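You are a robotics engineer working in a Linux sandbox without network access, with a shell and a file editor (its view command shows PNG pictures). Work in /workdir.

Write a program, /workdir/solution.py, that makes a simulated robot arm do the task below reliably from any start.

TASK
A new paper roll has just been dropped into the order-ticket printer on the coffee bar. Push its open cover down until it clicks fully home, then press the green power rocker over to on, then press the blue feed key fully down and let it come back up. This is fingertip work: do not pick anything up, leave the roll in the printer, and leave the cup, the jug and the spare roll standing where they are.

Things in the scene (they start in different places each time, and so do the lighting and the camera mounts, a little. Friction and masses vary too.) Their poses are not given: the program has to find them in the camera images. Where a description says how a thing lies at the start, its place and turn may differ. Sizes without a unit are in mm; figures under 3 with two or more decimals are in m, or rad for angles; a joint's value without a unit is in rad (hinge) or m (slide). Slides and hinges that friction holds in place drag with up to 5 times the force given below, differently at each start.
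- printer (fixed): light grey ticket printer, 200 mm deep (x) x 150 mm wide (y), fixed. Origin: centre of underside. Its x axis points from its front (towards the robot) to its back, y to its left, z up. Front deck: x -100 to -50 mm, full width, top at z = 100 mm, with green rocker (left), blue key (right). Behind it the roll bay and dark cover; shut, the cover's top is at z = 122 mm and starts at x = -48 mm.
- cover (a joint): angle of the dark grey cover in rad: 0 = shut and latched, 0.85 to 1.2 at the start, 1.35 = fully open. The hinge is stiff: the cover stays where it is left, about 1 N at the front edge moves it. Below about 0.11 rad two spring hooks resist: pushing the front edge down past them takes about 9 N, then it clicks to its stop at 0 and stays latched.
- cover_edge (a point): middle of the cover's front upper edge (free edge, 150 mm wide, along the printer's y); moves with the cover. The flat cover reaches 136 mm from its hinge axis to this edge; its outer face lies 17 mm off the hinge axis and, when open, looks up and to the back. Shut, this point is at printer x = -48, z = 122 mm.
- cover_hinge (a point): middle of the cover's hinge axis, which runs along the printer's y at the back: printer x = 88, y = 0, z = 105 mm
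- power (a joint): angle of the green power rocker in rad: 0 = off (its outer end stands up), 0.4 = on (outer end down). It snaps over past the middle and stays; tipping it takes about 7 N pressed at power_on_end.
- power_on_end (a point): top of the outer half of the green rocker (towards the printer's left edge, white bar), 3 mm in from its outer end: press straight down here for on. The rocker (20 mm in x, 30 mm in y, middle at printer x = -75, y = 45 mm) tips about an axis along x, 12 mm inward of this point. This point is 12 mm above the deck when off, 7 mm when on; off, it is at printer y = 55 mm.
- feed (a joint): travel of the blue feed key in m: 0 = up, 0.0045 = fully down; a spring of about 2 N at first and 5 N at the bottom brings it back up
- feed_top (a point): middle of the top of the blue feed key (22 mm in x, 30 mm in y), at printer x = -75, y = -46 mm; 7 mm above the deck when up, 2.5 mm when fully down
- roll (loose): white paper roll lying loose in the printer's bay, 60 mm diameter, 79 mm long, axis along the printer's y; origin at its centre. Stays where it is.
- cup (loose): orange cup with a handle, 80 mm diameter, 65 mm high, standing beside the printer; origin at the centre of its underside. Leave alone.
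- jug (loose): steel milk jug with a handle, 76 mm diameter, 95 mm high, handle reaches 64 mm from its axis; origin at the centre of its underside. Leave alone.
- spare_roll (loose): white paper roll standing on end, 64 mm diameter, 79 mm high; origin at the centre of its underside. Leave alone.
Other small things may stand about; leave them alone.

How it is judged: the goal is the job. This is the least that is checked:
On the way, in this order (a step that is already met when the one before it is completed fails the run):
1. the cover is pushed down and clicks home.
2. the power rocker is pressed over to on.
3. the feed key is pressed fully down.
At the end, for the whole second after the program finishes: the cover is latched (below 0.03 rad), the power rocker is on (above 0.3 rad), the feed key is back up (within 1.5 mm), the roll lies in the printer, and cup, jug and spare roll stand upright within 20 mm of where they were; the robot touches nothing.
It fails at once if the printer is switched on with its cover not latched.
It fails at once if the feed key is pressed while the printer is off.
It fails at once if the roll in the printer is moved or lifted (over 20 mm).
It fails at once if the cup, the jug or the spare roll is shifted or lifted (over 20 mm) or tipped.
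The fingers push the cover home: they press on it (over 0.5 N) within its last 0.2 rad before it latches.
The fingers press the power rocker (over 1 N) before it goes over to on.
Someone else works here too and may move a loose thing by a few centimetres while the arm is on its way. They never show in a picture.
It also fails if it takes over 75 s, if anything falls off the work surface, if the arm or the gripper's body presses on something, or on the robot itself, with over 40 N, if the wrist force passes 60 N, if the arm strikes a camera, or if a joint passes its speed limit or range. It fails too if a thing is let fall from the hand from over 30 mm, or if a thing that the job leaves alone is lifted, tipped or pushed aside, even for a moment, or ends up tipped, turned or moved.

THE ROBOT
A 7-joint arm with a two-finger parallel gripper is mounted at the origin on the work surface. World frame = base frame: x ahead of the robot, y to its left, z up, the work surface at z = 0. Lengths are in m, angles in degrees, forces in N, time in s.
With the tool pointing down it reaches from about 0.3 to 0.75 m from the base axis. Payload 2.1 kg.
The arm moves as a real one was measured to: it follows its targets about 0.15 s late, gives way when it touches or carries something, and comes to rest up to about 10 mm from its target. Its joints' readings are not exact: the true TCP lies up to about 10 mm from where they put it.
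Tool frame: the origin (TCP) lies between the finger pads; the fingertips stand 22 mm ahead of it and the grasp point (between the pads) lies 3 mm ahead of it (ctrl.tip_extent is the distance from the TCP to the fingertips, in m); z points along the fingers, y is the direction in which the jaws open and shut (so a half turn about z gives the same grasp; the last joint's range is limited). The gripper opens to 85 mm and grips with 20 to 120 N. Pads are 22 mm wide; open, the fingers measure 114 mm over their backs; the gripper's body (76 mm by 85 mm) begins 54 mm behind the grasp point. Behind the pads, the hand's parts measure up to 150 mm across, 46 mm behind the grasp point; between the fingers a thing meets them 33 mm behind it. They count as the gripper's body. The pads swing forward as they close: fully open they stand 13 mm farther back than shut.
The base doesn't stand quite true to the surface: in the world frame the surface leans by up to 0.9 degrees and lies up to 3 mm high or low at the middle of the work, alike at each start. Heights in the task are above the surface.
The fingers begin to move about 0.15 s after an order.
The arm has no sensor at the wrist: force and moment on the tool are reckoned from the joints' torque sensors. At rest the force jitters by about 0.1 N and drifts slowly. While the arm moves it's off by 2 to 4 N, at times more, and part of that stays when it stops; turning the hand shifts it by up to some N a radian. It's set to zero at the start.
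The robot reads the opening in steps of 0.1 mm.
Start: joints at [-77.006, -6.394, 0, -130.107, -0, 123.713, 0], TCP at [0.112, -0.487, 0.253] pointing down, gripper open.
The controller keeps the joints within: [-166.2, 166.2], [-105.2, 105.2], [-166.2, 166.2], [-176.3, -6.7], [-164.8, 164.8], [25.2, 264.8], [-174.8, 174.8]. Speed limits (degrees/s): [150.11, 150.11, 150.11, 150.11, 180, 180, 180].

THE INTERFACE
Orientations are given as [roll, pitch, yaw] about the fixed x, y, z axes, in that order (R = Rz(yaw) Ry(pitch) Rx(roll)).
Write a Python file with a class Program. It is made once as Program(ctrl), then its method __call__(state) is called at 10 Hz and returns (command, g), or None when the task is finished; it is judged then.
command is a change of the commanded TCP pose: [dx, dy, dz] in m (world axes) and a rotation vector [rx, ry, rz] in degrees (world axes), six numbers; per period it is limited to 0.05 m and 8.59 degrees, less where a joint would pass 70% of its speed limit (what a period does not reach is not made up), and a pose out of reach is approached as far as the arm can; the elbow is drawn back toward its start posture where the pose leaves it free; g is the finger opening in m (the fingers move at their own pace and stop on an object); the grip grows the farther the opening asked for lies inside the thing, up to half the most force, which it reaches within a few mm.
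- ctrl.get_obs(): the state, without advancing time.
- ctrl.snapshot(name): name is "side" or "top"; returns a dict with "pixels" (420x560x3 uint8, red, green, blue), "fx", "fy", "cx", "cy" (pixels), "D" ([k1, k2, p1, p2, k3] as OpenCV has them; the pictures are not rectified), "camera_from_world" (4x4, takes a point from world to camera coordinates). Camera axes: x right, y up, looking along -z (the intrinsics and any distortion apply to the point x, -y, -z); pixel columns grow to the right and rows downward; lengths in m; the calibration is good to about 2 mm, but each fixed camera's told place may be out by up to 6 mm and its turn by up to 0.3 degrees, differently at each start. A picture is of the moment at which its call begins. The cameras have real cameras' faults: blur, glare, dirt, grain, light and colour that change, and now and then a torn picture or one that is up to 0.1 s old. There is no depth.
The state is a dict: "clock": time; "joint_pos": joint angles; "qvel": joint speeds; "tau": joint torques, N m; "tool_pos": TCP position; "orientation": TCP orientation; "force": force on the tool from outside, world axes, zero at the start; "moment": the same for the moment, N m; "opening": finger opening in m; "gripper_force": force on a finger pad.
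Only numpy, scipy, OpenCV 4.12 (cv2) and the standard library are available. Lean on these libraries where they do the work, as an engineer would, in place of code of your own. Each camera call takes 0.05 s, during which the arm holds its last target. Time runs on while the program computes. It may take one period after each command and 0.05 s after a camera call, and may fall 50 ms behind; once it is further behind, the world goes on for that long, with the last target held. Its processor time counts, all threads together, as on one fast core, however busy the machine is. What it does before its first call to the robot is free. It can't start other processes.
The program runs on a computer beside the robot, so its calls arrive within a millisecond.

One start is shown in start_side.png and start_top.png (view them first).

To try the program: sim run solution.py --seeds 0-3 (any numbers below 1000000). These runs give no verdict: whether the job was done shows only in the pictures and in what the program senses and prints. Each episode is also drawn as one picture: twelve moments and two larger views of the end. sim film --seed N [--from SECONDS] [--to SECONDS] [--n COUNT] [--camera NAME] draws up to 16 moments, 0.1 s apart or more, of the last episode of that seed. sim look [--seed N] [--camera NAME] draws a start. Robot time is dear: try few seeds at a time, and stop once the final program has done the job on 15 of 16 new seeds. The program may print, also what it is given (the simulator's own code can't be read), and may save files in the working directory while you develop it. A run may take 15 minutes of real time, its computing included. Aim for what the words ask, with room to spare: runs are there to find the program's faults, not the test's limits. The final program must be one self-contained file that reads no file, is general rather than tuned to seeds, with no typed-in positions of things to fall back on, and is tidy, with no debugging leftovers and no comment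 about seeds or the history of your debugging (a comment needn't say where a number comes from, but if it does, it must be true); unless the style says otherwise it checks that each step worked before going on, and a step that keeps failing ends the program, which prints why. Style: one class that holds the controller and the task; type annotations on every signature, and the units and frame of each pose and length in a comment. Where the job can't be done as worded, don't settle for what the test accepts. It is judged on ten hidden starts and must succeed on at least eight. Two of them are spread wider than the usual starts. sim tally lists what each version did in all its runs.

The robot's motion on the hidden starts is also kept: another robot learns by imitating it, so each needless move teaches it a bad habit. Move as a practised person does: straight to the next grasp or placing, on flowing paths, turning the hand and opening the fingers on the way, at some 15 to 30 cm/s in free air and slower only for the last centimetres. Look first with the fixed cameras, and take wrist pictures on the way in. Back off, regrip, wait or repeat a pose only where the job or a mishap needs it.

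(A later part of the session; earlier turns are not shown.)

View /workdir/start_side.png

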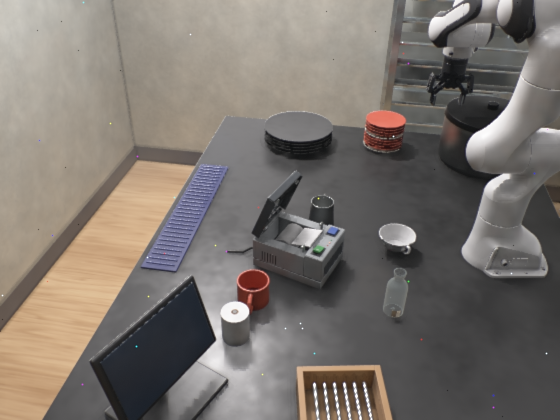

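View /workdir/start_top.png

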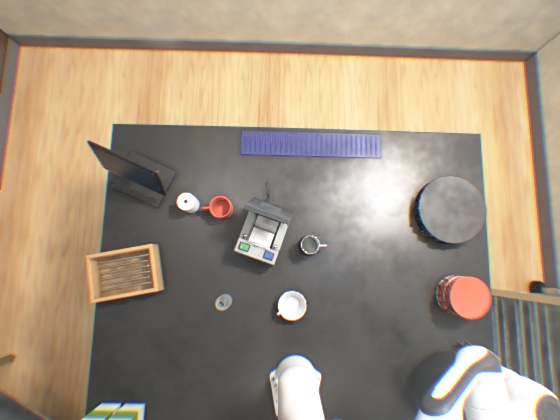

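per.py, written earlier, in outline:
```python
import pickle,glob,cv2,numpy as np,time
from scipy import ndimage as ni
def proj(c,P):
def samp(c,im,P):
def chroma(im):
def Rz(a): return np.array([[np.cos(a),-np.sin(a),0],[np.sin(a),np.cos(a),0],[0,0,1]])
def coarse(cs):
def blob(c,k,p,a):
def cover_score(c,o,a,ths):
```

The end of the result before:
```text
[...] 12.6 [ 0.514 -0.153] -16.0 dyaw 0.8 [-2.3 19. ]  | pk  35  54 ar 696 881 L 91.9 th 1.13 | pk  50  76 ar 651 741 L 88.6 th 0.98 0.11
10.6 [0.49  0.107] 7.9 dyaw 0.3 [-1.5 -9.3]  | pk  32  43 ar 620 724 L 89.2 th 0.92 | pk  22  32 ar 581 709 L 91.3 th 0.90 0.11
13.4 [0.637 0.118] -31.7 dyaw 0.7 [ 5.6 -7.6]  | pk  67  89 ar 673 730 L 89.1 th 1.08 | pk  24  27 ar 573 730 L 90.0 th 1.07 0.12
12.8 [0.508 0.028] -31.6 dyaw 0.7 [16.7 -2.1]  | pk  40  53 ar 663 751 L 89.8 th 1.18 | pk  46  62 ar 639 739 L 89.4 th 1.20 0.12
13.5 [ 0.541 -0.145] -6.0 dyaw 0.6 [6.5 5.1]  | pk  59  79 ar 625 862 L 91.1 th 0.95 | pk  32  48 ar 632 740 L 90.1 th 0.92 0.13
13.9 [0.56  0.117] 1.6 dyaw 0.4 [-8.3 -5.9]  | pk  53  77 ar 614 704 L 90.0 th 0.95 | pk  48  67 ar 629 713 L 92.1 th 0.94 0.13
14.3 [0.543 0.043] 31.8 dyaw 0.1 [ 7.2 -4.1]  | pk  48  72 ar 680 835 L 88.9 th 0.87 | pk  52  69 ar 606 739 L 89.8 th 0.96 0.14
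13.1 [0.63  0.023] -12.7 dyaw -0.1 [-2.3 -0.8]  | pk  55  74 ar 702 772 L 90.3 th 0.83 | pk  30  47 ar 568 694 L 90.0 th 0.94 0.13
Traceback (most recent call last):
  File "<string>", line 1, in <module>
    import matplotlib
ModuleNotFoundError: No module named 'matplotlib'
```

```bash
cd /workdir; mkdir -p logs; cat > probe.py <<'E'
import sys; sys.path.insert(0,'/workdir')
import numpy as np, pickle, time
from scipy.spatial.transform import Rotation as R, Slerp
E
sed -n '1,/^if __name__/p' per.py | sed '$d' >> probe.py; cat >> probe.py <<'E'
class Program:
    def __init__(s,c): s.c=c; s.g=s.run(); s.log=[]; s.pics=[]; s.tag=''
    def __call__(s,st):
        s.st=st
        r=next(s.g,None)
        if r is None: pickle.dump((s.log,s.pics,s.cs,s.est),open(f'/workdir/logs/p{time.time_ns()}.pkl','wb'))
        return r
    def tip(s):
        return s.st['tool_pos']+R.from_euler('xyz',s.st['orientation'],degrees=True).apply([0,0,.022])
    def step(s,tip,rot):
        p=tip-rot.apply([0,0,.022]); d=np.r_[p-s.p,(rot*s.r.inv()).as_rotvec(degrees=True)]
        s.p,s.r,s.t=p,rot,tip
        s.log.append((s.tag,s.st,s.L(tip),s.L(s.tip()),rot))
        return d,0.0
    def L(s,p): return Rz(s.a).T@(p-s.o)
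    def W(s,p): return Rz(s.a)@np.array(p)+s.o
    def move(s,tip,rot,T):
        t0=s.t;sl=Slerp([0,1],R.concatenate([s.r,rot]));n=int(T*10)
        for i in range(1,n+1):
            u=i/n;u=u*u*(3-2*u);yield s.step(t0+(tip-t0)*u,sl(u))
    def hold(s,n,pic=False):
        for i in range(n): yield s.step(s.t,s.r)
        if pic: s.pics.append((s.tag,s.st,s.c.snapshot('side'),s.c.snapshot('top')))
    def press(s,v,F):
        f0=s.st['force'][2]
        for i in range(60):
            if s.st['force'][2]-f0>F: break
            yield s.step(s.t-[0,0,v*.1],s.r)
        yield from s.hold(5,True)
    def run(s):
        cs=[]
        for k in('top','side'):
            d=[s.c.snapshot(k) for _ in range(3)]
            c=dict(d[0]);c['im']=np.median([x['pixels'] for x in d],0).astype(np.float32);cs.append(c)
        _,a,g=coarse(cs);r=[]
        for c in cs:
            pg,k1,a1=blob(c,0,np.array([g[0],g[1],.108]),a);pb,k2,a2=blob(c,1,np.array([*(g+Rz(a)@[0,-.091,0])[:2],.106]),a)
            dd=pg-pb;yaw=np.arctan2(-dd[0],dd[1]);m=(pg+pb)/2
            o=m-Rz(yaw)@[-.075,-.0005,0];o[2]=0;r.append(np.r_[o,yaw])
        s.cs=cs;s.est=r;m=np.mean(r,0);s.o,s.a=m[:3],m[3]
        s.p=s.st['tool_pos'];s.r=R.from_euler('xyz',s.st['orientation'],degrees=True);s.t=s.tip()
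        down=R.from_euler('xyz',[np.pi,0,s.a-np.pi/2])
        s.tag='go';yield from s.move(s.W([.095,0,.275]),down,3.5)
        yield from s.move(s.W([.095,0,.215]),down,.8)
        yield from s.hold(4,True)
        s.tag='arc'
        for th in np.linspace(1.4,.28,16):
            yield s.step(s.W([.088-.118*np.cos(th)+.017*np.sin(th)+.008,0,.105+.118*np.sin(th)+.017*np.cos(th)]),down)
        yield from s.hold(4)
        s.tag='latch';yield from s.press(.025,22)
        s.tag='up';yield from s.move(s.t*[1,1,0]+[0,0,.15],down,.6)
        tilt=R.from_rotvec(Rz(s.a)@[-.2,0,0])*down
        yield from s.move(s.W([-.077,.054,.135]),tilt,1.2)
        yield from s.hold(6,True)
        s.tag='rocker';yield from s.press(.015,16)
        s.tag='up';yield from s.move(s.t*[1,1,0]+[0,0,.135],tilt,.6)
        yield from s.move(s.W([-.077,-.046,.13]),down,1.2)
        yield from s.hold(6,True)
        s.tag='feed';yield from s.press(.015,12)
        s.tag='up';yield from s.move(s.t*[1,1,0]+[0,0,.17],down,.8)
        yield from s.hold(3,True)
E
cat > show.py <<'E'
import pickle,glob,sys,numpy as np
from scipy.spatial.transform import Rotation as R
np.set_printoptions(precision=1,suppress=True,linewidth=200)
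log=pickle.load(open(sorted(glob.glob('logs/p*.pkl'))[int(sys.argv[1])],'rb'))[0]
for tag,st,c,m,rot in log:
    if len(sys.argv)>2 and tag not in sys.argv[2:]: continue
    print(f"{st['clock']:.2f} {tag:6}",c*1e3,m*1e3,'F',st['force'],'rot',(R.from_euler('xyz',st['orientation'],degrees=True)*rot.inv()).as_rotvec(degrees=True),f"{st['opening']*1e3:.1f}")
E
sim run probe.py --seeds 0; python show.py -1
```

```text
seed 0: ran (22.9 s)
  peaks (forces smoothed over 0.04 s; joint_speed as a share of its limit): {'wrist_N': 18.21, 'joint_speed': 0.28}
seed 0 drawn, picture: /workdir/pics/film_17_0.png
1 run
0.00 go     [-171.6 -598.7  231.1] [-172.3 -600.1  231. ] F [0. 0. 0.] rot [ 0.  -0.   0.1] 85.4
0.40 go     [-169.8 -594.5  231.4] [-172.3 -600.1  231. ] F [-0.  -0.3  0. ] rot [ 0.  -0.   0.4] 85.4
0.50 go     [-166.7 -587.6  231.9] [-172.2 -600.1  231. ] F [-0.3 -0.7 -0.2] rot [0.  0.  0.9] 79.8
0.60 go     [-162.6 -578.4  232.6] [-171.1 -598.8  230.7] F [-0.8 -0.6 -1.1] rot [0.  0.  1.7] 66.3
0.70 go     [-157.5 -566.9  233.4] [-167.8 -594.7  229.9] F [-2.2 -0.1 -1.1] rot [0.1 0.1 2.4] 51.6
0.80 go     [-151.4 -553.3  234.4] [-162.3 -587.5  228.7] F [-1.5  0.6 -0.7] rot [0.3 0.2 3. ] 36.2
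0.90 go     [-144.5 -537.7  235.5] [-155.9 -577.6  228.4] F [-0.9  0.2 -1.6] rot [0.3 0.3 3.6] 20.2
1.00 go     [-136.8 -520.4  236.8] [-149.3 -565.4  229.3] F [-1.   0.1 -1.4] rot [0.2 0.4 4.1] 4.6
1.10 go     [-128.3 -501.5  238.2] [-142.2 -551.   230.8] F [-1.2 -0.5 -1.2] rot [0.  0.6 4.6] 0.0
1.20 go     [-119.3 -481.1  239.7] [-134.3 -534.3  232.5] F [-0.1  0.4 -1.3] rot [-0.1  0.6  5. ] 0.0
1.30 go     [-109.7 -459.5  241.3] [-125.7 -515.6  234. ] F [-2.2 -0.3  0. ] rot [-0.3  0.5  5.4] 0.0
1.40 go     [ -99.6 -436.9  242.9] [-116.5 -495.3  235.5] F [-0.8  1.8 -1.8] rot [-0.3  0.5  5.7] 0.0
1.50 go     [ -89.  -413.2  244.7] [-106.9 -473.7  237.1] F [-0.8  1.3 -1.1] rot [-0.4  0.5  6. ] 0.0
1.60 go     [ -78.2 -388.9  246.5] [ -96.9 -450.8  238.8] F [ 0.1  1.1 -2.1] rot [-0.5  0.4  6.2] 0.0
1.70 go     [ -67.1 -363.9  248.3] [ -86.5 -427.   240.7] F [-1.9 -1.2 -0.7] rot [-0.5  0.4  6.4] 0.0
1.80 go     [ -55.8 -338.5  250.2] [ -76.  -402.3  242.4] F [ 0.2 -1.9 -1. ] rot [-0.6  0.3  6.6] 0.0
1.90 go     [ -44.4 -312.9  252. ] [ -66.1 -376.8  243.4] F [ 0.4 -1.6 -1. ] rot [-0.8  0.2  6.7] 0.0
2.00 go     [ -32.9 -287.2  253.9] [ -56.3 -351.   244.7] F [-1.1  0.2 -3. ] rot [-1.   0.1  6.7] 0.0
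2.10 go     [ -21.5 -261.6  255.8] [ -46.6 -325.3  247.8] F [-0.6 -0.8 -2.2] rot [-1.3 -0.1  6.8] 0.0
2.20 go     [ -10.2 -236.2  257.7] [ -37.4 -299.6  252.1] F [-1.1  1.1 -1. ] rot [-1.7 -0.3  6.7] 0.0
2.30 go     [   0.9 -211.2  259.5] [ -27.7 -273.8  256. ] F [-0.3  0.8 -1. ] rot [-2.  -0.5  6.6] 0.0
2.40 go     [  11.8 -186.9  261.3] [ -17.3 -247.5  258.4] F [ 0.3  0.1 -1.8] rot [-2.  -0.9  6.5] 0.0
2.50 go     [  22.3 -163.3  263. ] [  -6.5 -221.1  259.9] F [ 1.2 -0.9 -2.4] rot [-1.6 -1.3  6.2] 0.0
2.60 go     [  32.4 -140.6  264.7] [   4.1 -194.7  261.3] F [ 0.9 -1.  -2.2] rot [-1.  -1.7  5.9] 0.0
2.70 go     [  42.  -119.   266.3] [  14.4 -170.1  263. ] F [ 0.5 -1.4 -2.2] rot [-0.7 -1.9  5.7] 0.0
2.80 go     [ 51.1 -98.6 267.8] [  24.3 -147.   264.8] F [ 1.3 -2.1 -1.2] rot [-0.5 -2.   5.4] 0.0
2.90 go     [ 59.5 -79.7 269.2] [  33.6 -125.   266.4] F [ 2.1 -1.  -0.8] rot [-0.3 -2.   5.1] 0.0
3.00 go     [ 67.2 -62.4 270.4] [  42.5 -104.4  268. ] F [ 1.8 -1.2 -1.8] rot [-0.2 -2.   4.8] 0.0
3.10 go     [ 74.1 -46.9 271.6] [ 51.  -85.  269.3] F [ 1.6 -1.3 -0.8] rot [-0.1 -2.   4.5] 0.0
3.20 go     [ 80.2 -33.2 272.6] [ 58.8 -66.8 270.4] F [ 0.8 -1.3 -0.9] rot [ 0.1 -2.   4.1] 0.0
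3.30 go     [ 85.3 -21.7 273.4] [ 65.9 -50.  271.4] F [ 0.7 -0.9 -2.2] rot [ 0.3 -1.9  3.7] 0.0
3.40 go     [ 89.4 -12.5 274.1] [ 72.3 -35.6 272.2] F [ 0.1 -0.7 -0.3] rot [ 0.4 -1.8  3.3] 0.0
3.50 go     [ 92.5  -5.7 274.6] [ 78.2 -23.7 272.9] F [ 0.8  0.  -0.4] rot [ 0.5 -1.7  2.8] 0.0
3.60 go     [ 94.4  -1.4 274.9] [ 83.1 -13.8 273.2] F [ 1.3 -2.3 -2.1] rot [ 0.7 -1.6  2.2] 0.0
3.70 go     [ 95.  -0. 275.] [ 87.1  -6.1 273.4] F [ 1.7 -1.  -1.3] rot [ 0.8 -1.5  1.7] 0.0
3.80 go     [ 95.   -0.  272.4] [ 90.   -0.8 273.4] F [ 1.6 -2.2 -0.5] rot [ 0.8 -1.3  1.2] 0.0
3.90 go     [ 95.   -0.  265.6] [ 92.    1.7 273.3] F [ 1.6 -1.9 -0.4] rot [ 0.8 -1.2  0.8] 0.0
4.00 go     [ 95.  -0. 256.] [ 93.    1.6 272.2] F [ 0.7 -0.4  0.6] rot [ 0.7 -1.   0.7] 0.0
4.10 go     [ 95.  -0. 245.] [ 93.1   0.4 268.8] F [ 1.7 -0.6  0.2] rot [ 0.6 -0.7  0.6] 0.0
4.20 go     [ 95.  -0. 234.] [ 92.1  -0.6 261.7] F [ 2.3 -0.4  0.8] rot [ 0.6 -0.1  0.6] 0.0
4.30 go     [ 95.   -0.  224.4] [ 89.6  -1.7 251. ] F [ 3.2 -1.3 -2.2] rot [0.8 0.9 0.6] 0.0
4.40 go     [ 95.   -0.  217.6] [ 89.   -1.8 239. ] F [ 1.5 -1.7 -1.5] rot [0.8 1.3 0.6] 0.0
4.50 go     [ 95.  -0. 215.] [ 89.1  -1.7 227.6] F [ 2.4 -2.2  0.3] rot [0.8 1.4 0.6] 0.0
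4.60 go     [ 95.  -0. 215.] [ 89.4  -1.8 219. ] F [ 1.8 -1.3 -0.5] rot [0.8 1.4 0.5] 0.0
4.70 go     [ 95.  -0. 215.] [ 89.8  -2.  214.4] F [ 1.5 -0.7 -0.3] rot [0.7 1.4 0.5] 0.0
4.80 go     [ 95.  -0. 215.] [ 90.4  -2.2 213.6] F [ 1.3 -1.  -0.3] rot [0.5 1.3 0.5] 0.0
4.90 go     [ 95.  -0. 215.] [ 91.   -2.3 213.3] F [ 1.5 -1.  -0.8] rot [0.3 1.3 0.5] 0.0
5.00 arc    [ 92.7   0.  224.2] [ 91.3  -2.6 213. ] F [ 0.9 -1.  -1.4] rot [0.1 1.3 0.5] 0.0
5.20 arc    [ 83.8  -0.  223.6] [ 91.8  -3.2 212.4] F [ 0.6 -1.7 -0.5] rot [-0.1  1.3  0.5] 0.0
5.30 arc    [ 75.    0.  222.4] [ 92.8  -2.7 214.4] F [ 2.7 -1.1 -2. ] rot [-0.2  1.1  0.5] 0.0
5.40 arc    [ 66.3   0.  220.5] [ 91.9  -1.1 218.4] F [ 3.  -1.9 -1.3] rot [-0.3  0.8  0.5] 0.0
5.50 arc    [ 57.8   0.  217.9] [ 85.2   0.5 219.6] F [ 3.5 -2.  -1.5] rot [-0.2  1.   0.7] 0.0
5.60 arc    [ 49.5  -0.  214.8] [ 74.7   0.7 218. ] F [ 2.  -0.3 -0.3] rot [-0.2  1.6  0.8] 0.0
5.70 arc    [ 41.4   0.  211. ] [ 64.6   0.3 215.5] F [ 3.3 -2.6 -2.2] rot [-0.2  2.   1. ] 0.0
5.80 arc    [ 33.6  -0.  206.6] [ 55.8  -0.3 212.5] F [ 2.  -0.6 -1.4] rot [-0.2  2.1  1.1] 0.0
5.90 arc    [ 26.2   0.  201.7] [ 47.4  -0.7 208.9] F [ 2.4 -3.  -0.4] rot [-0.2  2.2  1.1] 0.0
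6.00 arc    [ 19.2  -0.  196.2] [ 41.5  -0.7 205.6] F [ 5.8 -2.1  1.7] rot [-0.3  1.8  1.1] -0.0
6.10 arc    [ 12.6   0.  190.2] [ 38.2  -0.7 203.5] F [ 6.6 -1.5  0.1] rot [-0.5  1.2  1.1] -0.0
6.20 arc    [  6.5   0.  183.8] [ 32.   -0.5 198.8] F [ 8.  -3.7  1.7] rot [-0.5  1.   1.1] -0.0
6.30 arc    [  0.9  -0.  176.9] [ 24.9  -0.4 192.5] F [ 6.2 -2.1  1.5] rot [-0.5  1.   1.1] -0.0
6.40 arc    [ -4.2   0.  169.6] [ 18.5  -0.3 185.7] F [ 7.  -3.7  1.9] rot [-0.6  1.   1.1] -0.0
6.50 arc    [ -8.8   0.  161.9] [ 13.   -0.2 178.8] F [ 6.2 -3.7  2.1] rot [-0.6  0.9  1.1] -0.0
6.60 arc    [-12.7  -0.  153.9] [  8.1  -0.1 171.8] F [ 7.4 -3.6  2.1] rot [-0.6  0.8  1.1] -0.0
6.70 arc    [-12.7  -0.  153.9] [  3.2  -0.1 164.4] F [ 7.9 -1.5  1.3] rot [-0.6  0.7  1.1] -0.0
6.80 arc    [-12.7  -0.  153.9] [ -1.4  -0.2 157. ] F [ 4.7 -2.1  1.1] rot [-0.5  0.7  1.1] -0.0
6.90 arc    [-12.7  -0.  153.9] [ -4.2  -0.3 152.4] F [ 5.8 -1.4  2.9] rot [-0.6  0.7  1.1] -0.0
7.00 arc    [-12.7  -0.  153.9] [ -4.6  -0.4 152.1] F [ 3.8 -0.9  1. ] rot [-0.5  0.6  1. ] -0.0
7.10 latch  [-12.7  -0.  151.4] [ -5.6  -0.8 152.3] F [ 3.8 -0.9  1.1] rot [-0.5  0.6  0.9] -0.0
7.20 latch  [-12.7  -0.  148.9] [ -6.3  -1.  152.4] F [ 4.8 -0.3  1.3] rot [-0.5  0.7  0.9] -0.0
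7.30 latch  [-12.7  -0.  146.4] [ -6.5  -1.  152.3] F [ 5.5 -0.8  2.4] rot [-0.5  0.7  0.9] -0.0
7.40 latch  [-12.7  -0.  143.9] [ -6.7  -1.1 151.8] F [ 5.9 -1.1  2.7] rot [-0.6  0.7  0.9] -0.0
7.50 latch  [-12.7  -0.  141.4] [ -7.2  -1.1 150.5] F [ 7.2 -1.   2.7] rot [-0.6  0.6  0.9] -0.0
7.60 latch  [-12.7  -0.  138.9] [ -7.7  -1.  148.9] F [ 7.9 -0.3  2.2] rot [-0.6  0.5  0.9] -0.0
7.70 latch  [-12.7  -0.  136.4] [ -8.3  -1.  147.3] F [7.8 0.1 2. ] rot [-0.6  0.3  0.9] -0.0
7.80 latch  [-12.7  -0.  133.9] [ -8.8  -1.  145.8] F [7.8 0.5 2. ] rot [-0.6  0.2  0.9] -0.0
7.90 latch  [-12.7  -0.  131.4] [ -9.3  -1.  144.1] F [7.7 0.1 3.2] rot [-0.6  0.2  0.9] -0.0
8.00 latch  [-12.7  -0.  128.9] [ -9.8  -1.  141.8] F [ 6.1 -0.5  3.6] rot [-0.5  0.2  0.9] -0.0
8.10 latch  [-12.7  -0.  126.4] [-10.3  -0.9 139.7] F [5.9 0.6 7.5] rot [-0.5  0.2  0.9] -0.0
8.20 latch  [-12.7  -0.  123.9] [-10.3  -0.9 139.6] F [5.4 0.4 8.5] rot [-0.5  0.2  0.9] -0.0
8.30 latch  [-12.7  -0.  121.4] [-10.5  -0.9 139. ] F [5.  0.2 9. ] rot [-0.5  0.2  0.8] -0.0
8.40 latch  [-12.7  -0.  118.9] [-11.   -0.9 136.9] F [3.9 0.3 7.8] rot [-0.5  0.2  0.8] -0.0
8.50 latch  [-12.7  -0.  116.4] [-11.7  -0.9 132.9] F [6.  0.7 4.1] rot [-0.5  0.3  0.9] -0.0
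8.60 latch  [-12.7  -0.  116.4] [-12.2  -0.8 128.1] F [-6.7  0.1 23.7] rot [-0.4  0.4  0.9] 0.0
8.70 latch  [-12.7  -0.  116.4] [-12.5  -1.  128.3] F [ 0.4 -0.  13.6] rot [-0.4  0.4  0.9] -0.0
8.80 latch  [-12.7  -0.  116.4] [-12.5  -1.  128.3] F [ 0.6  0.  13.5] rot [-0.5  0.4  0.9] -0.0
8.90 latch  [-12.7  -0.  116.4] [-12.5  -1.  128.3] F [ 0.4  0.1 13.7] rot [-0.5  0.4  0.8] -0.0
9.00 latch  [-12.7  -0.  116.4] [-12.6  -1.  128.3] F [ 0.3 -0.1 14.4] rot [-0.5  0.4  0.8] -0.0
9.10 up     [-12.7  -0.  118.9] [-12.5  -1.  128.3] F [-0.  -0.2 14.5] rot [-0.5  0.4  0.8] -0.0
9.30 up     [-12.7  -0.  125.1] [-12.5  -1.  128.3] F [ 0.  -0.2 14.2] rot [-0.5  0.4  0.8] -0.0
9.40 up     [-12.7  -0.  133.2] [-12.5  -0.9 128.4] F [ 0.3 -0.2 11. ] rot [-0.5  0.4  0.8] -0.0
9.50 up     [-12.7  -0.  141.3] [-12.4  -0.9 128.7] F [ 0.8 -0.4  5.1] rot [-0.5  0.3  0.7] -0.0
9.60 up     [-12.7  -0.  147.5] [-12.2  -0.9 129. ] F [ 1.6 -2.  -1. ] rot [-0.5  0.3  0.7] -0.0
9.70 up     [-12.7  -0.  150. ] [-10.1  -1.3 131.3] F [ 1.9 -3.  -2.4] rot [-0.5  0.   0.6] 0.0
9.80 up     [-14.    1.1 149.7] [ -7.2  -1.1 137.1] F [ 2.7 -2.1 -0.9] rot [-0.4 -0.5  0.5] 0.0
9.90 up     [-17.5   4.  148.9] [ -6.7  -1.  143.2] F [ 1.9 -2.2  0.6] rot [ 0.1 -1.   0.5] 0.0
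10.00 up     [-22.8   8.4 147.7] [ -7.9  -0.3 146.3] F [ 1.2 -3.9 -0.5] rot [ 0.9 -1.4  0.6] 0.0
10.10 up     [-29.4  14.  146.1] [-10.9   2.6 146.1] F [ 2.7 -1.5  1.2] rot [ 1.9 -1.7  0.8] 0.0
10.20 up     [-36.9  20.3 144.4] [-16.2   8.4 145.1] F [ 1.6 -3.4 -1.9] rot [ 3.1 -1.9  0.7] 0.0
10.30 up     [-44.9  27.  142.5] [-23.3  15.7 143.6] F [ 3.4 -2.4 -0.1] rot [ 4.1 -2.   0.6] 0.0
10.40 up     [-52.8  33.7 140.6] [-31.3  22.7 141.8] F [ 3.1 -1.  -0.9] rot [ 4.4 -2.   0.6] 0.0
10.50 up     [-60.3  40.  138.9] [-39.9  29.8 140. ] F [ 1.8 -1.8 -1. ] rot [ 4.5 -2.   0.6] 0.0
10.60 up     [-67.   45.6 137.3] [-48.8  36.8 138.6] F [ 2.7 -2.4 -0.7] rot [ 4.4 -1.9  0.7] 0.0
10.70 up     [-72.2  50.  136.1] [-57.4  43.1 137.6] F [ 2.8 -1.2 -0.3] rot [ 4.  -1.7  0.7] 0.0
10.80 up     [-75.7  52.9 135.3] [-65.2  48.4 136.9] F [ 2.6 -1.7 -1.1] rot [ 3.5 -1.4  0.6] 0.0
10.90 up     [-77.  54. 135.] [-71.8  52.6 136.2] F [ 2.8 -1.2 -2.1] rot [ 2.7 -1.1  0.6] 0.0
11.00 up     [-77.  54. 135.] [-76.5  55.3 135.3] F [ 3.  -1.2 -3.2] rot [ 2.  -0.8  0.6] 0.0
11.10 up     [-77.  54. 135.] [-79.   56.7 134.4] F [ 1.7 -2.5 -2.7] rot [ 1.6 -0.6  0.5] 0.0
11.20 up     [-77.  54. 135.] [-79.5  56.6 134. ] F [ 1.4 -2.6 -3. ] rot [ 1.4 -0.5  0.5] 0.0
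11.30 up     [-77.  54. 135.] [-79.3  56.3 134. ] F [ 0.7 -2.6 -2.9] rot [ 1.4 -0.5  0.4] 0.0
11.40 up     [-77.  54. 135.] [-79.1  56.  134. ] F [ 0.7 -2.2 -2.8] rot [ 1.4 -0.5  0.4] 0.0
11.50 up     [-77.  54. 135.] [-78.9  55.7 134. ] F [ 0.9 -2.  -3.2] rot [ 1.4 -0.5  0.3] 0.0
11.60 rocker [-77.   54.  133.5] [-78.9  55.6 134. ] F [ 1.  -1.8 -2.9] rot [ 1.4 -0.5  0.3] 0.0
11.80 rocker [-77.  54. 132.] [-78.9  55.7 134. ] F [ 1.5 -1.8 -3. ] rot [ 1.3 -0.5  0.4] 0.0
11.90 rocker [-77.   54.  130.5] [-79.   55.6 133.8] F [ 2.3 -1.9 -2.9] rot [ 1.3 -0.5  0.4] 0.0
12.00 rocker [-77.  54. 129.] [-79.2  55.2 132.8] F [ 2.5 -2.1 -2.9] rot [ 1.3 -0.4  0.3] 0.0
12.10 rocker [-77.   54.  127.5] [-79.6  54.8 131.2] F [ 2.4 -1.9 -1.9] rot [ 1.2 -0.2  0.3] 0.0
12.20 rocker [-77.  54. 126.] [-80.1  54.3 129.6] F [ 2.5 -1.2 -2.1] rot [ 1.2 -0.1  0.3] 0.0
12.30 rocker [-77.   54.  124.5] [-80.6  54.  128.2] F [ 1.4 -0.4 -1.6] rot [1.2 0.1 0.3] 0.0
12.40 rocker [-77.  54. 123.] [-81.   53.6 126.9] F [ 0.8 -0.7 -0.8] rot [1.1 0.2 0.3] 0.0
12.50 rocker [-77.   54.  121.5] [-81.3  53.3 125.7] F [ 3.4 -0.7 -0.7] rot [1.1 0.4 0.3] 0.0
12.60 rocker [-77.  54. 120.] [-81.7  52.9 124.4] F [ 3.3 -0.3 -0.8] rot [1.  0.5 0.2] 0.0
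12.70 rocker [-77.   54.  118.5] [-82.1  52.5 123.1] F [ 2.9 -0.7 -1.2] rot [1.  0.7 0.2] 0.0
12.80 rocker [-77.  54. 117.] [-82.5  52.1 121.7] F [ 4.   0.2 -1.3] rot [1.  0.8 0.2] 0.0
12.90 rocker [-77.   54.  115.5] [-82.9  51.7 120.4] F [ 3.1 -1.4 -0.8] rot [0.9 0.9 0.2] 0.0
13.00 rocker [-77.  54. 114.] [-83.4  51.3 119.1] F [ 3.6 -1.7 -0.4] rot [0.9 1.1 0.1] 0.0
13.10 rocker [-77.   54.  112.5] [-83.8  51.  117.8] F [ 3.6 -1.2 -0.6] rot [0.8 1.2 0.1] 0.0
13.20 rocker [-77.  54. 111.] [-83.9  50.9 116.5] F [ 2.9 -1.7 -0.2] rot [0.8 1.3 0.1] 0.0
13.30 rocker [-77.   54.  109.5] [-83.8  50.9 115. ] F [ 2.  -3.1 -1.2] rot [0.8 1.3 0.1] 0.0
13.40 rocker [-77.  54. 108.] [-83.7  51.  113.5] F [ 0.2 -1.9 -0.7] rot [0.8 1.3 0.1] 0.0
13.50 rocker [-77.   54.  106.5] [-83.6  51.  112.2] F [-0.7 -0.8  3.2] rot [0.8 1.4 0.1] -0.0
13.60 rocker [-77.  54. 105.] [-83.6  51.1 112.3] F [-0.8 -1.3  3.1] rot [0.8 1.3 0. ] -0.0
13.70 rocker [-77.   54.  103.5] [-83.6  51.  112.2] F [-0.7 -1.5  3. ] rot [0.8 1.3 0. ] -0.0
13.80 rocker [-77.  54. 102.] [-83.6  51.  112. ] F [-0.2 -1.3  4.5] rot [0.7 1.3 0. ] -0.0
13.90 rocker [-77.   54.  100.5] [-83.6  51.1 111.9] F [-0.9 -0.7  5.9] rot [0.7 1.3 0. ] -0.0
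14.00 rocker [-77.  54.  99.] [-83.6  51.1 111.7] F [-1.3 -0.6  7.4] rot [0.7 1.3 0. ] -0.0
14.10 rocker [-77.   54.   97.5] [-83.6  51.1 111.6] F [-1.8 -0.5  8.7] rot [ 0.7  1.3 -0. ] -0.0
14.20 rocker [-77.  54.  96.] [-83.5  51.2 111.4] F [-1.7  0.2  7.6] rot [ 0.6  1.3 -0. ] -0.0
14.30 rocker [-77.   54.   94.5] [-83.6  52.7 109. ] F [0.1 0.5 3.6] rot [0.7 1.2 0.1] -0.0
14.40 rocker [-77.   54.   94.5] [-83.3  53.6 106.7] F [-5.1 -0.9 14.7] rot [0.7 1.1 0.2] -0.0
14.50 rocker [-77.   54.   94.5] [-83.3  53.6 106.7] F [-4.9 -0.6 15.3] rot [0.7 1.1 0.2] -0.0
14.60 rocker [-77.   54.   94.5] [-83.3  53.6 106.7] F [-4.9 -0.7 15.2] rot [0.7 1.1 0.2] -0.0
14.70 rocker [-77.   54.   94.5] [-83.3  53.6 106.7] F [-4.8 -0.6 15. ] rot [0.6 1.1 0.2] -0.0
14.80 rocker [-77.   54.   94.5] [-83.3  53.6 106.7] F [-4.8 -0.6 14.9] rot [0.6 1.1 0.2] -0.0
14.90 up     [-77.   54.   97.5] [-83.3  53.6 106.7] F [-4.7 -0.6 14.9] rot [0.6 1.1 0.2] -0.0
15.10 up     [-77.  54. 105.] [-83.3  53.6 106.7] F [-4.7 -0.5 14.9] rot [0.6 1.1 0.2] -0.0
15.20 up     [-77.   54.  114.7] [-83.2  53.6 106.8] F [-4.5 -0.8 12.8] rot [0.6 1.1 0.2] -0.0
15.30 up     [-77.   54.  124.5] [-83.1  53.6 107.1] F [-3.1 -1.4  5.5] rot [0.6 1.1 0.2] -0.0
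15.40 up     [-77.  54. 132.] [-81.8  53.8 108.3] F [ 0.7 -2.2 -3.2] rot [0.6 0.9 0.1] -0.0
15.50 up     [-77.  54. 135.] [-81.2  54.3 109.8] F [-3.  -1.1 -6.4] rot [0.6 0.8 0.1] -0.0
15.60 up     [-77.   52.  134.9] [-80.4  54.9 114.8] F [ 1.1 -1.6 -4.1] rot [0.3 0.7 0.1] -0.0
15.70 up     [-77.   46.6 134.6] [-75.2  57.2 125.1] F [ 3.3  0.2 -0.3] rot [-0.1  0.1 -0. ] 0.0
15.80 up     [-77.   38.4 134.2] [-73.1  56.3 131.8] F [ 1.6 -0.3 -2.8] rot [-1.   0.2 -0.3] 0.0
15.90 up     [-77.   28.1 133.7] [-72.5  52.6 132.6] F [ 1.7  0.8 -1.6] rot [-2.1  0.8 -0.6] 0.0
16.00 up     [-77.   16.4 133.1] [-73.2  43.8 130.2] F [ 2.3 -0.1 -1.1] rot [-3.4  2.  -0.7] 0.0
16.10 up     [-77.    4.  132.5] [-73.5  31.7 128.5] F [ 2.2 -0.1 -2.2] rot [-4.5  3.1 -0.7] 0.0
16.20 up     [-77.   -8.4 131.9] [-72.7  19.1 128. ] F [ 2.8 -1.3 -1.2] rot [-4.9  3.7 -0.8] 0.0
16.30 up     [-77.  -20.1 131.3] [-72.2   5.7 127.9] F [ 2.3 -1.6 -2.1] rot [-4.8  3.9 -0.8] 0.0
16.40 up     [-77.  -30.4 130.8] [-72.5  -7.6 127.6] F [ 2.1 -1.5 -2.5] rot [-4.5  3.9 -0.9] 0.0
16.50 up     [-77.  -38.6 130.4] [-73.3 -20.  127.1] F [ 3.6 -0.4 -2. ] rot [-4.   3.7 -0.9] 0.0
16.60 up     [-77.  -44.  130.1] [-74.2 -31.  126.6] F [ 2.3  0.1 -1.1] rot [-3.3  3.4 -0.8] 0.0
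16.70 up     [-77. -46. 130.] [-74.9 -40.  126.2] F [ 1.  -0.4 -1.3] rot [-2.5  2.9 -0.8] 0.0
16.80 up     [-77. -46. 130.] [-75.7 -46.4 126. ] F [ 2.8 -1.7 -2.8] rot [-1.7  2.4 -0.7] 0.0
16.90 up     [-77. -46. 130.] [-76.4 -49.4 126.1] F [ 4.  -2.5 -0.6] rot [-1.2  2.1 -0.6] 0.0
17.00 up     [-77. -46. 130.] [-76.9 -49.7 126.4] F [ 3.6 -2.6 -1.1] rot [-1.   1.9 -0.6] 0.0
17.10 up     [-77. -46. 130.] [-76.8 -49.5 126.5] F [ 3.7 -2.1 -0.5] rot [-0.9  1.8 -0.5] 0.0
17.20 up     [-77. -46. 130.] [-76.8 -49.4 126.5] F [ 3.3 -2.1 -0.6] rot [-0.9  1.8 -0.5] 0.0
17.30 up     [-77. -46. 130.] [-76.8 -49.2 126.5] F [ 3.3 -2.3 -0.7] rot [-0.9  1.8 -0.5] 0.0
17.40 feed   [-77.  -46.  128.5] [-76.9 -49.  126.5] F [ 3.2 -2.9 -0.9] rot [-0.9  1.8 -0.5] 0.0
17.60 feed   [-77. -46. 127.] [-76.9 -48.9 126.5] F [ 2.7 -3.7 -1.6] rot [-0.9  1.8 -0.5] 0.0
17.70 feed   [-77.  -46.  125.5] [-77.1 -49.  126.2] F [ 2.4 -3.  -1.3] rot [-0.9  1.8 -0.5] 0.0
17.80 feed   [-77. -46. 124.] [-77.6 -49.1 125.3] F [ 1.8 -1.7 -0.8] rot [-0.8  1.7 -0.5] 0.0
17.90 feed   [-77.  -46.  122.5] [-78.2 -49.3 124.4] F [ 2.4 -1.2 -1.7] rot [-0.8  1.7 -0.5] 0.0
18.00 feed   [-77. -46. 121.] [-78.7 -49.4 123.5] F [ 2.9 -1.5  0.1] rot [-0.8  1.6 -0.5] 0.0
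18.10 feed   [-77.  -46.  119.5] [-79.1 -49.6 122.7] F [ 3.5 -1.4  0.5] rot [-0.8  1.6 -0.5] 0.0
18.20 feed   [-77. -46. 118.] [-79.6 -49.7 121.9] F [ 3.  -1.7 -0.7] rot [-0.8  1.5 -0.5] 0.0
18.30 feed   [-77.  -46.  116.5] [-80.  -49.8 121.1] F [ 3.7 -2.3 -0.6] rot [-0.8  1.5 -0.5] 0.0
18.40 feed   [-77. -46. 115.] [-80.4 -50.  120.3] F [ 3.2 -3.  -0.5] rot [-0.8  1.4 -0.5] 0.0
18.50 feed   [-77.  -46.  113.5] [-80.7 -50.1 119.3] F [ 3.1 -2.7  0.8] rot [-0.8  1.4 -0.5] 0.0
18.60 feed   [-77. -46. 112.] [-80.9 -50.1 117.9] F [ 3.2 -2.6  0.4] rot [-0.8  1.4 -0.5] 0.0
18.70 feed   [-77.  -46.  110.5] [-80.9 -50.1 116.3] F [ 2.2 -1.8 -0.5] rot [-0.8  1.3 -0.5] 0.0
18.80 feed   [-77. -46. 109.] [-80.8 -50.1 114.7] F [ 1.8 -1.2 -0.6] rot [-0.8  1.4 -0.5] 0.0
18.90 feed   [-77.  -46.  107.5] [-80.8 -50.1 113.2] F [ 3.  -2.4  0.7] rot [-0.8  1.4 -0.5] -0.0
19.00 feed   [-77. -46. 106.] [-80.8 -50.1 112.4] F [ 2.6 -2.9  1.4] rot [-0.8  1.4 -0.5] -0.0
19.10 feed   [-77.  -46.  104.5] [-80.8 -50.1 112. ] F [ 3.1 -2.5  2. ] rot [-0.8  1.3 -0.5] -0.0
19.20 feed   [-77. -46. 103.] [-80.8 -50.  111.2] F [ 2.2 -1.4  2.3] rot [-0.8  1.3 -0.5] -0.0
19.30 feed   [-77.  -46.  101.5] [-80.8 -50.  110.1] F [ 1.7 -1.2  2.5] rot [-0.8  1.3 -0.5] -0.0
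19.40 feed   [-77. -46. 100.] [-80.8 -50.  109.1] F [ 0.8 -2.1  2.6] rot [-0.8  1.3 -0.5] -0.0
19.50 feed   [-77.  -46.   98.5] [-80.7 -50.  108.5] F [-0.  -1.3  6.8] rot [-0.8  1.2 -0.5] -0.0
19.60 feed   [-77. -46.  97.] [-80.7 -50.  108.5] F [ 0.6 -1.   7.3] rot [-0.8  1.2 -0.5] -0.0
19.70 feed   [-77.  -46.   95.5] [-80.7 -50.  108.4] F [ 0.  -1.1  9.3] rot [-0.8  1.2 -0.5] -0.0
19.80 feed   [-77.  -46.   95.5] [-80.7 -50.  108.3] F [-0.4 -0.9 11.1] rot [-0.8  1.2 -0.5] -0.0
19.90 feed   [-77.  -46.   95.5] [-80.7 -50.  108.2] F [-1.  -0.9 12.7] rot [-0.8  1.2 -0.5] -0.0
20.00 feed   [-77.  -46.   95.5] [-80.7 -50.  108.2] F [-1.  -0.9 12.8] rot [-0.8  1.2 -0.5] -0.0
20.10 feed   [-77.  -46.   95.5] [-80.7 -50.  108.2] F [-1.  -0.8 12.8] rot [-0.8  1.2 -0.5] -0.0
20.20 feed   [-77.  -46.   95.5] [-80.7 -50.  108.2] F [-0.9 -0.9 12.8] rot [-0.8  1.2 -0.5] -0.0
20.30 up     [-77.  -46.   98.7] [-80.7 -50.  108.2] F [-1.  -0.8 12.8] rot [-0.8  1.2 -0.5] -0.0
20.50 up     [-77.  -46.  107.1] [-80.7 -50.  108.2] F [-0.8 -0.9 12.8] rot [-0.8  1.2 -0.5] -0.0
20.60 up     [-77.  -46.  119.1] [-80.7 -50.  108.2] F [-0.9 -0.9 12.7] rot [-0.8  1.2 -0.5] -0.0
20.70 up     [-77.  -46.  132.7] [-80.4 -49.9 108.7] F [-2.  -0.7  5.3] rot [-0.8  1.1 -0.5] -0.0
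20.80 up     [-77.  -46.  146.4] [-79.3 -49.3 110.6] F [-1.9 -0.7  1.3] rot [-0.8  0.9 -0.5] -0.0
20.90 up     [-77.  -46.  158.4] [-74.7 -47.1 118.5] F [ 0.6 -1.3 -3.9] rot [-0.8  0.  -0.5] -0.0
21.00 up     [-77.  -46.  166.8] [-70.7 -45.4 131.5] F [ 2.6 -0.7 -1.1] rot [-0.8 -0.5 -0.5] 0.0
21.10 up     [-77. -46. 170.] [-69.4 -44.9 146.3] F [ 2.7 -1.  -1.3] rot [-0.8 -0.6 -0.5] 0.0
21.20 up     [-77. -46. 170.] [-70.2 -45.2 158.9] F [ 1.5 -1.   0.5] rot [-0.8 -0.7 -0.5] 0.0
21.30 up     [-77. -46. 170.] [-71.8 -45.8 166.3] F [ 0.5  0.3 -1.3] rot [-0.8 -0.7 -0.5] 0.0
21.40 up     [-77. -46. 170.] [-72.8 -46.1 168.2] F [ 2.5 -0.5  0.3] rot [-0.8 -0.6 -0.5] 0.0
```

View /workdir/pics/film_17_0.png

```bash
cd /workdir; cat > pv.py <<'E'
from per import *
from scipy.spatial.transform import Rotation as R
log,pics,cs,est=pickle.load(open(sorted(glob.glob('logs/p*.pkl'))[-1],'rb'))
T=[]
for tag,st,c,top in pics:
    tip=st['tool_pos']+R.from_euler('xyz',st['orientation'],degrees=True).apply([0,0,.022])
    uv=proj(c,tip);u,v=uv.astype(int);r=35
    im=cv2.resize(c['pixels'][v-r-10:v+r-10,u-r:u+r,::-1],None,fx=7,fy=7,interpolation=cv2.INTER_CUBIC)
    cv2.circle(im,tuple(((uv-[u-r,v-r-10]+.5)*7).astype(int)),3,(0,0,255),-1);T.append(im)
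T+=[T[0]*0]*(8-len(T))
cv2.imwrite('pics/pv.png',np.vstack([np.hstack(T[:4]),np.hstack(T[4:8])]))
E
python pv.py
```

View /workdir/pics/pv.png

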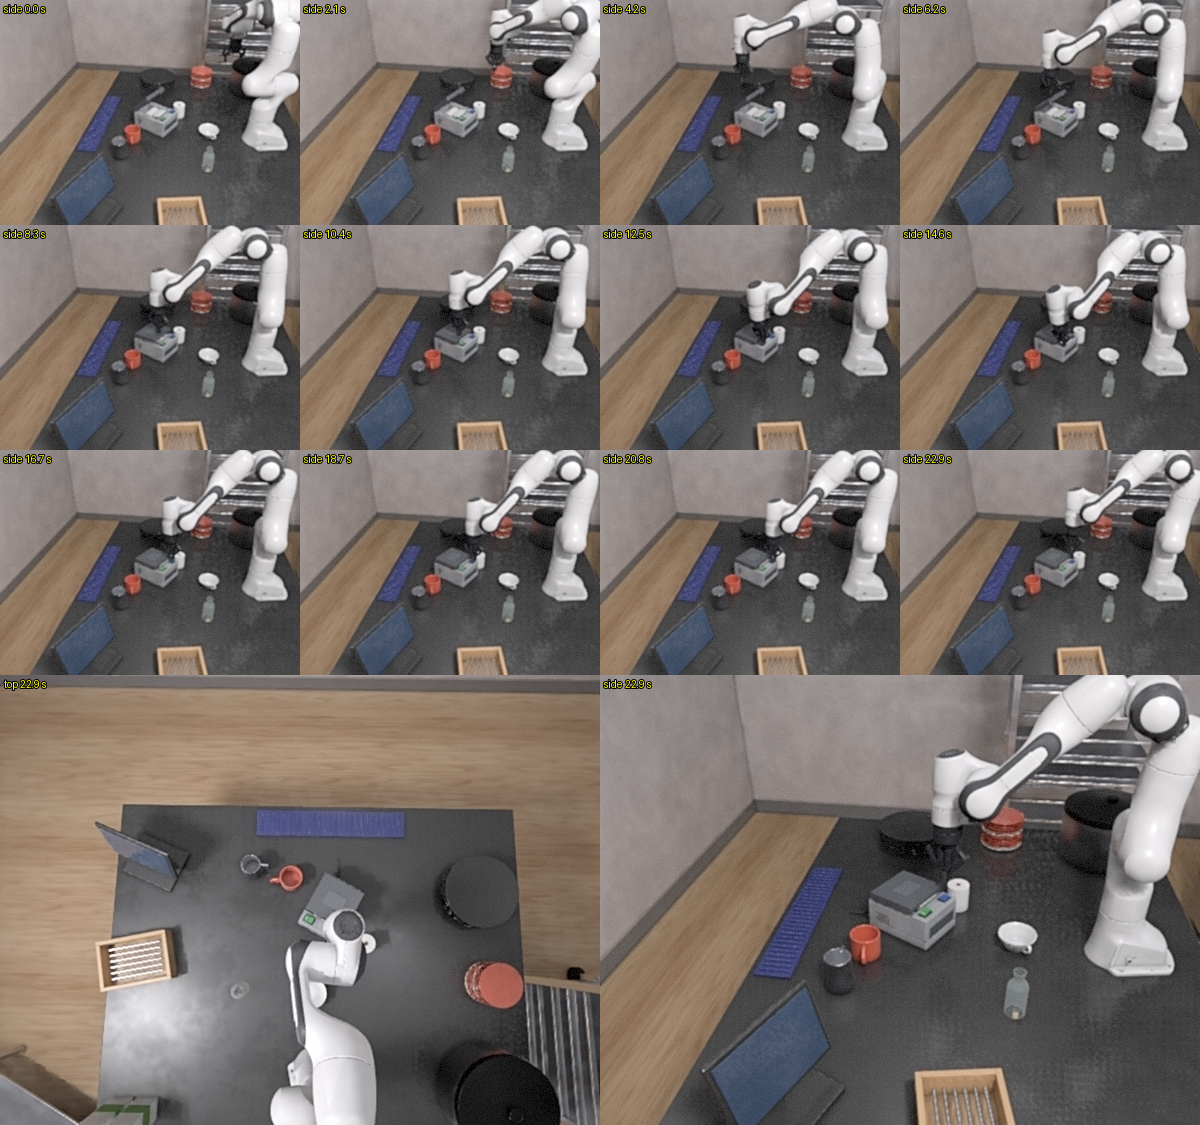

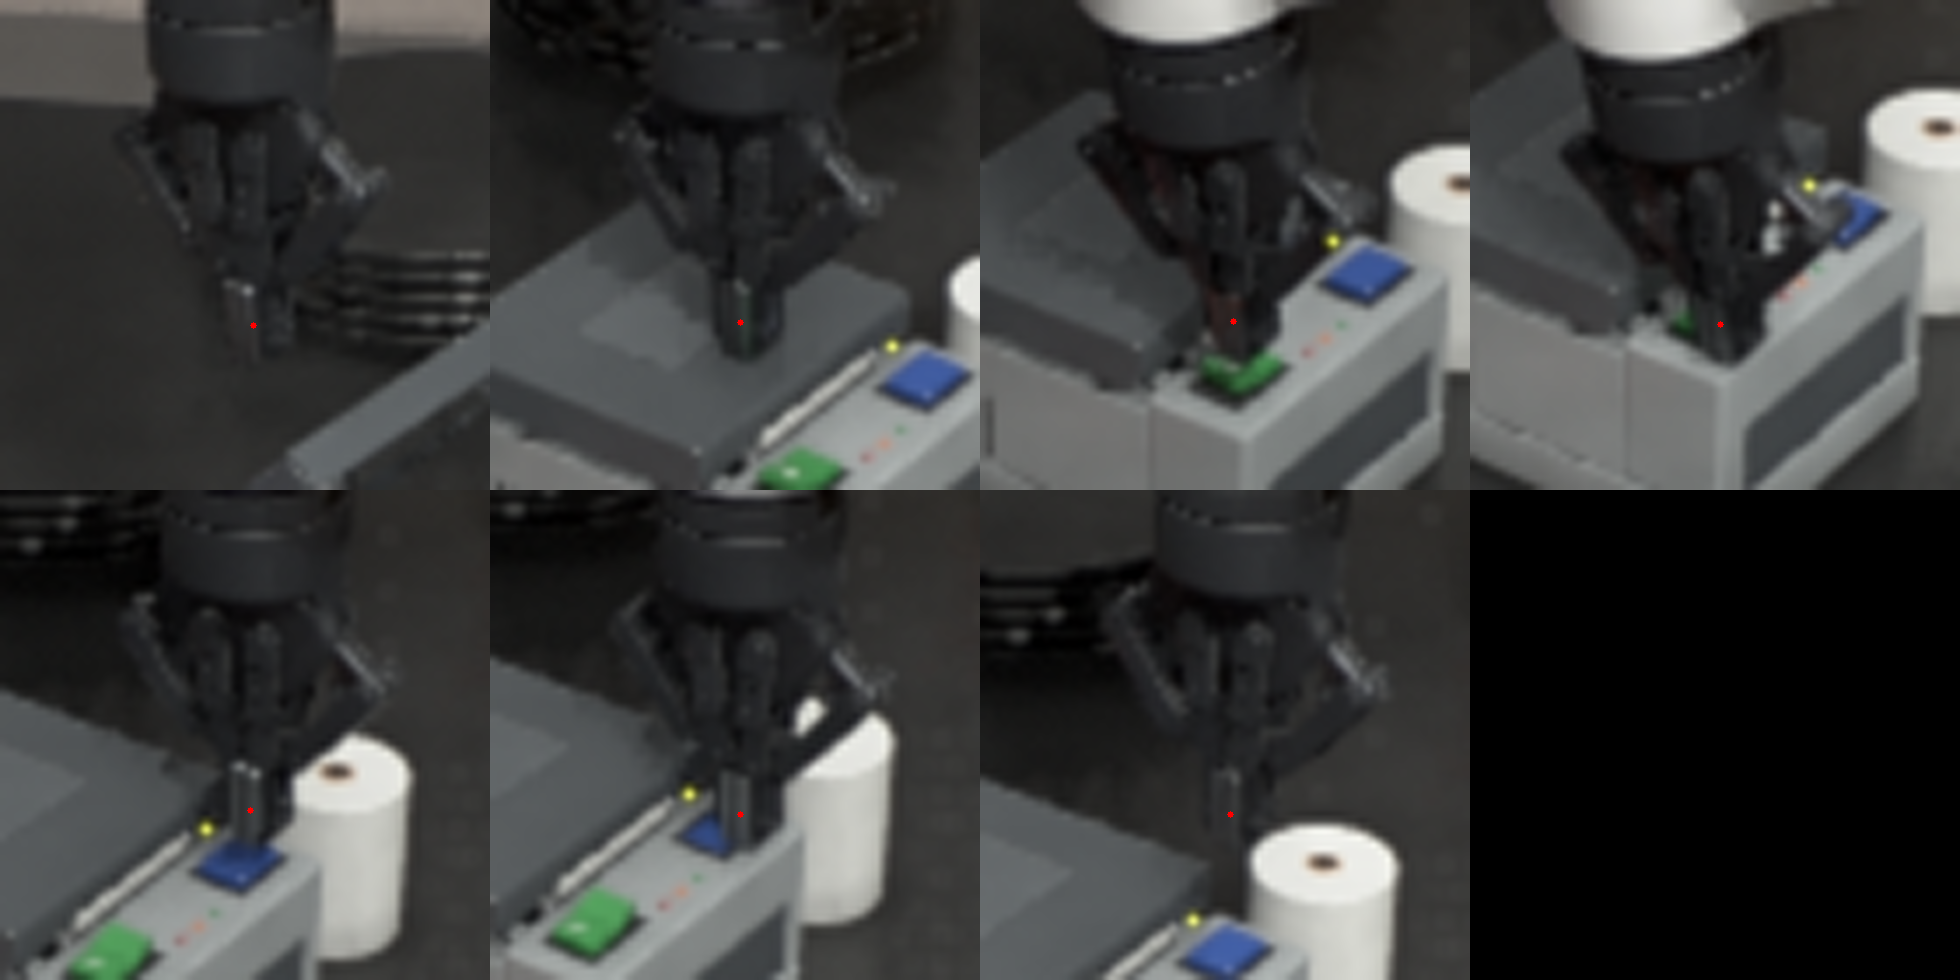

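```bash
cd /workdir; cat > tv.py <<'E'
from per import *
from scipy.spatial.transform import Rotation as R
import itertools
def tipmap(c,tip,rot,hw=.0075,n=36,st=.25):
    box=np.array(list(itertools.product((-.011,.011),(-hw,hw),(-.024,0))))
    uv=proj(c,tip+rot.apply(box)).astype(np.float32)
    hull=cv2.convexHull(uv)[:,0];mid=hull.mean(0);ax=proj(c,tip)-mid;ax/=np.linalg.norm(ax)
    P=[];N=[]
    for a,b in zip(hull,np.roll(hull,-1,0)):
        L=np.linalg.norm(b-a);nn=np.array([(b-a)[1],-(b-a)[0]])/L
        if nn@(a-mid)<0: nn=-nn
        if nn@ax<-.25: continue
        for t in np.arange(.25,L,.5): P.append(a+(b-a)*t/L);N.append(nn)
    P=np.array(P);N=np.array(N)
    g=np.log(c['pixels'].astype(np.float32).max(2)+10)
    o=np.arange(-n,n+1)*st;O=np.stack(np.meshgrid(o,o),-1).reshape(-1,1,2)
    f=lambda Q:cv2.remap(g,(Q+O).astype(np.float32),None,cv2.INTER_LINEAR)
    s=np.tanh((f(P+N)-f(P-N))/.35).mean(1)
    return s.reshape(2*n+1,-1),o,P
if __name__=='__main__':
  log,pics,cs,est=pickle.load(open(sorted(glob.glob('logs/p*.pkl'))[-1],'rb'))
  T=[]
  for tag,st,c,top in pics:
    rot=R.from_euler('xyz',st['orientation'],degrees=True);tip=st['tool_pos']+rot.apply([0,0,.022])
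    s,o,P=tipmap(c,tip,rot);i,j=np.unravel_index(s.argmax(),s.shape);print(tag,o[j],o[i],s.max())
    uv=proj(c,tip);u,v=uv.astype(int);r=20
    im=cv2.resize(c['pixels'][v-r:v+r,u-r:u+r,::-1],None,fx=12,fy=12,interpolation=cv2.INTER_CUBIC)
    for p in P: cv2.circle(im,tuple(((p+[o[j],o[i]]-[u-r,v-r]+.5)*12).astype(int)),1,(0,0,255),-1)
    im[:73,:73]=np.clip(s*255,0,255)[...,None];T.append(im)
  T+=[T[0]*0]*(8-len(T))
  cv2.imwrite('pics/pv.png',np.vstack([np.hstack(T[:4]),np.hstack(T[4:8])]))
E
python tv.py
```

View /workdir/pics/pv.png

```text
go 4.75 3.5 0.34980705
latch 1.25 3.75 0.78576154
up 2.0 3.75 0.7926658
rocker 1.25 3.25 0.8690196
up -0.25 5.0 0.68455046
feed 0.75 3.0 0.7438793
up 5.75 2.0 0.60086614
```

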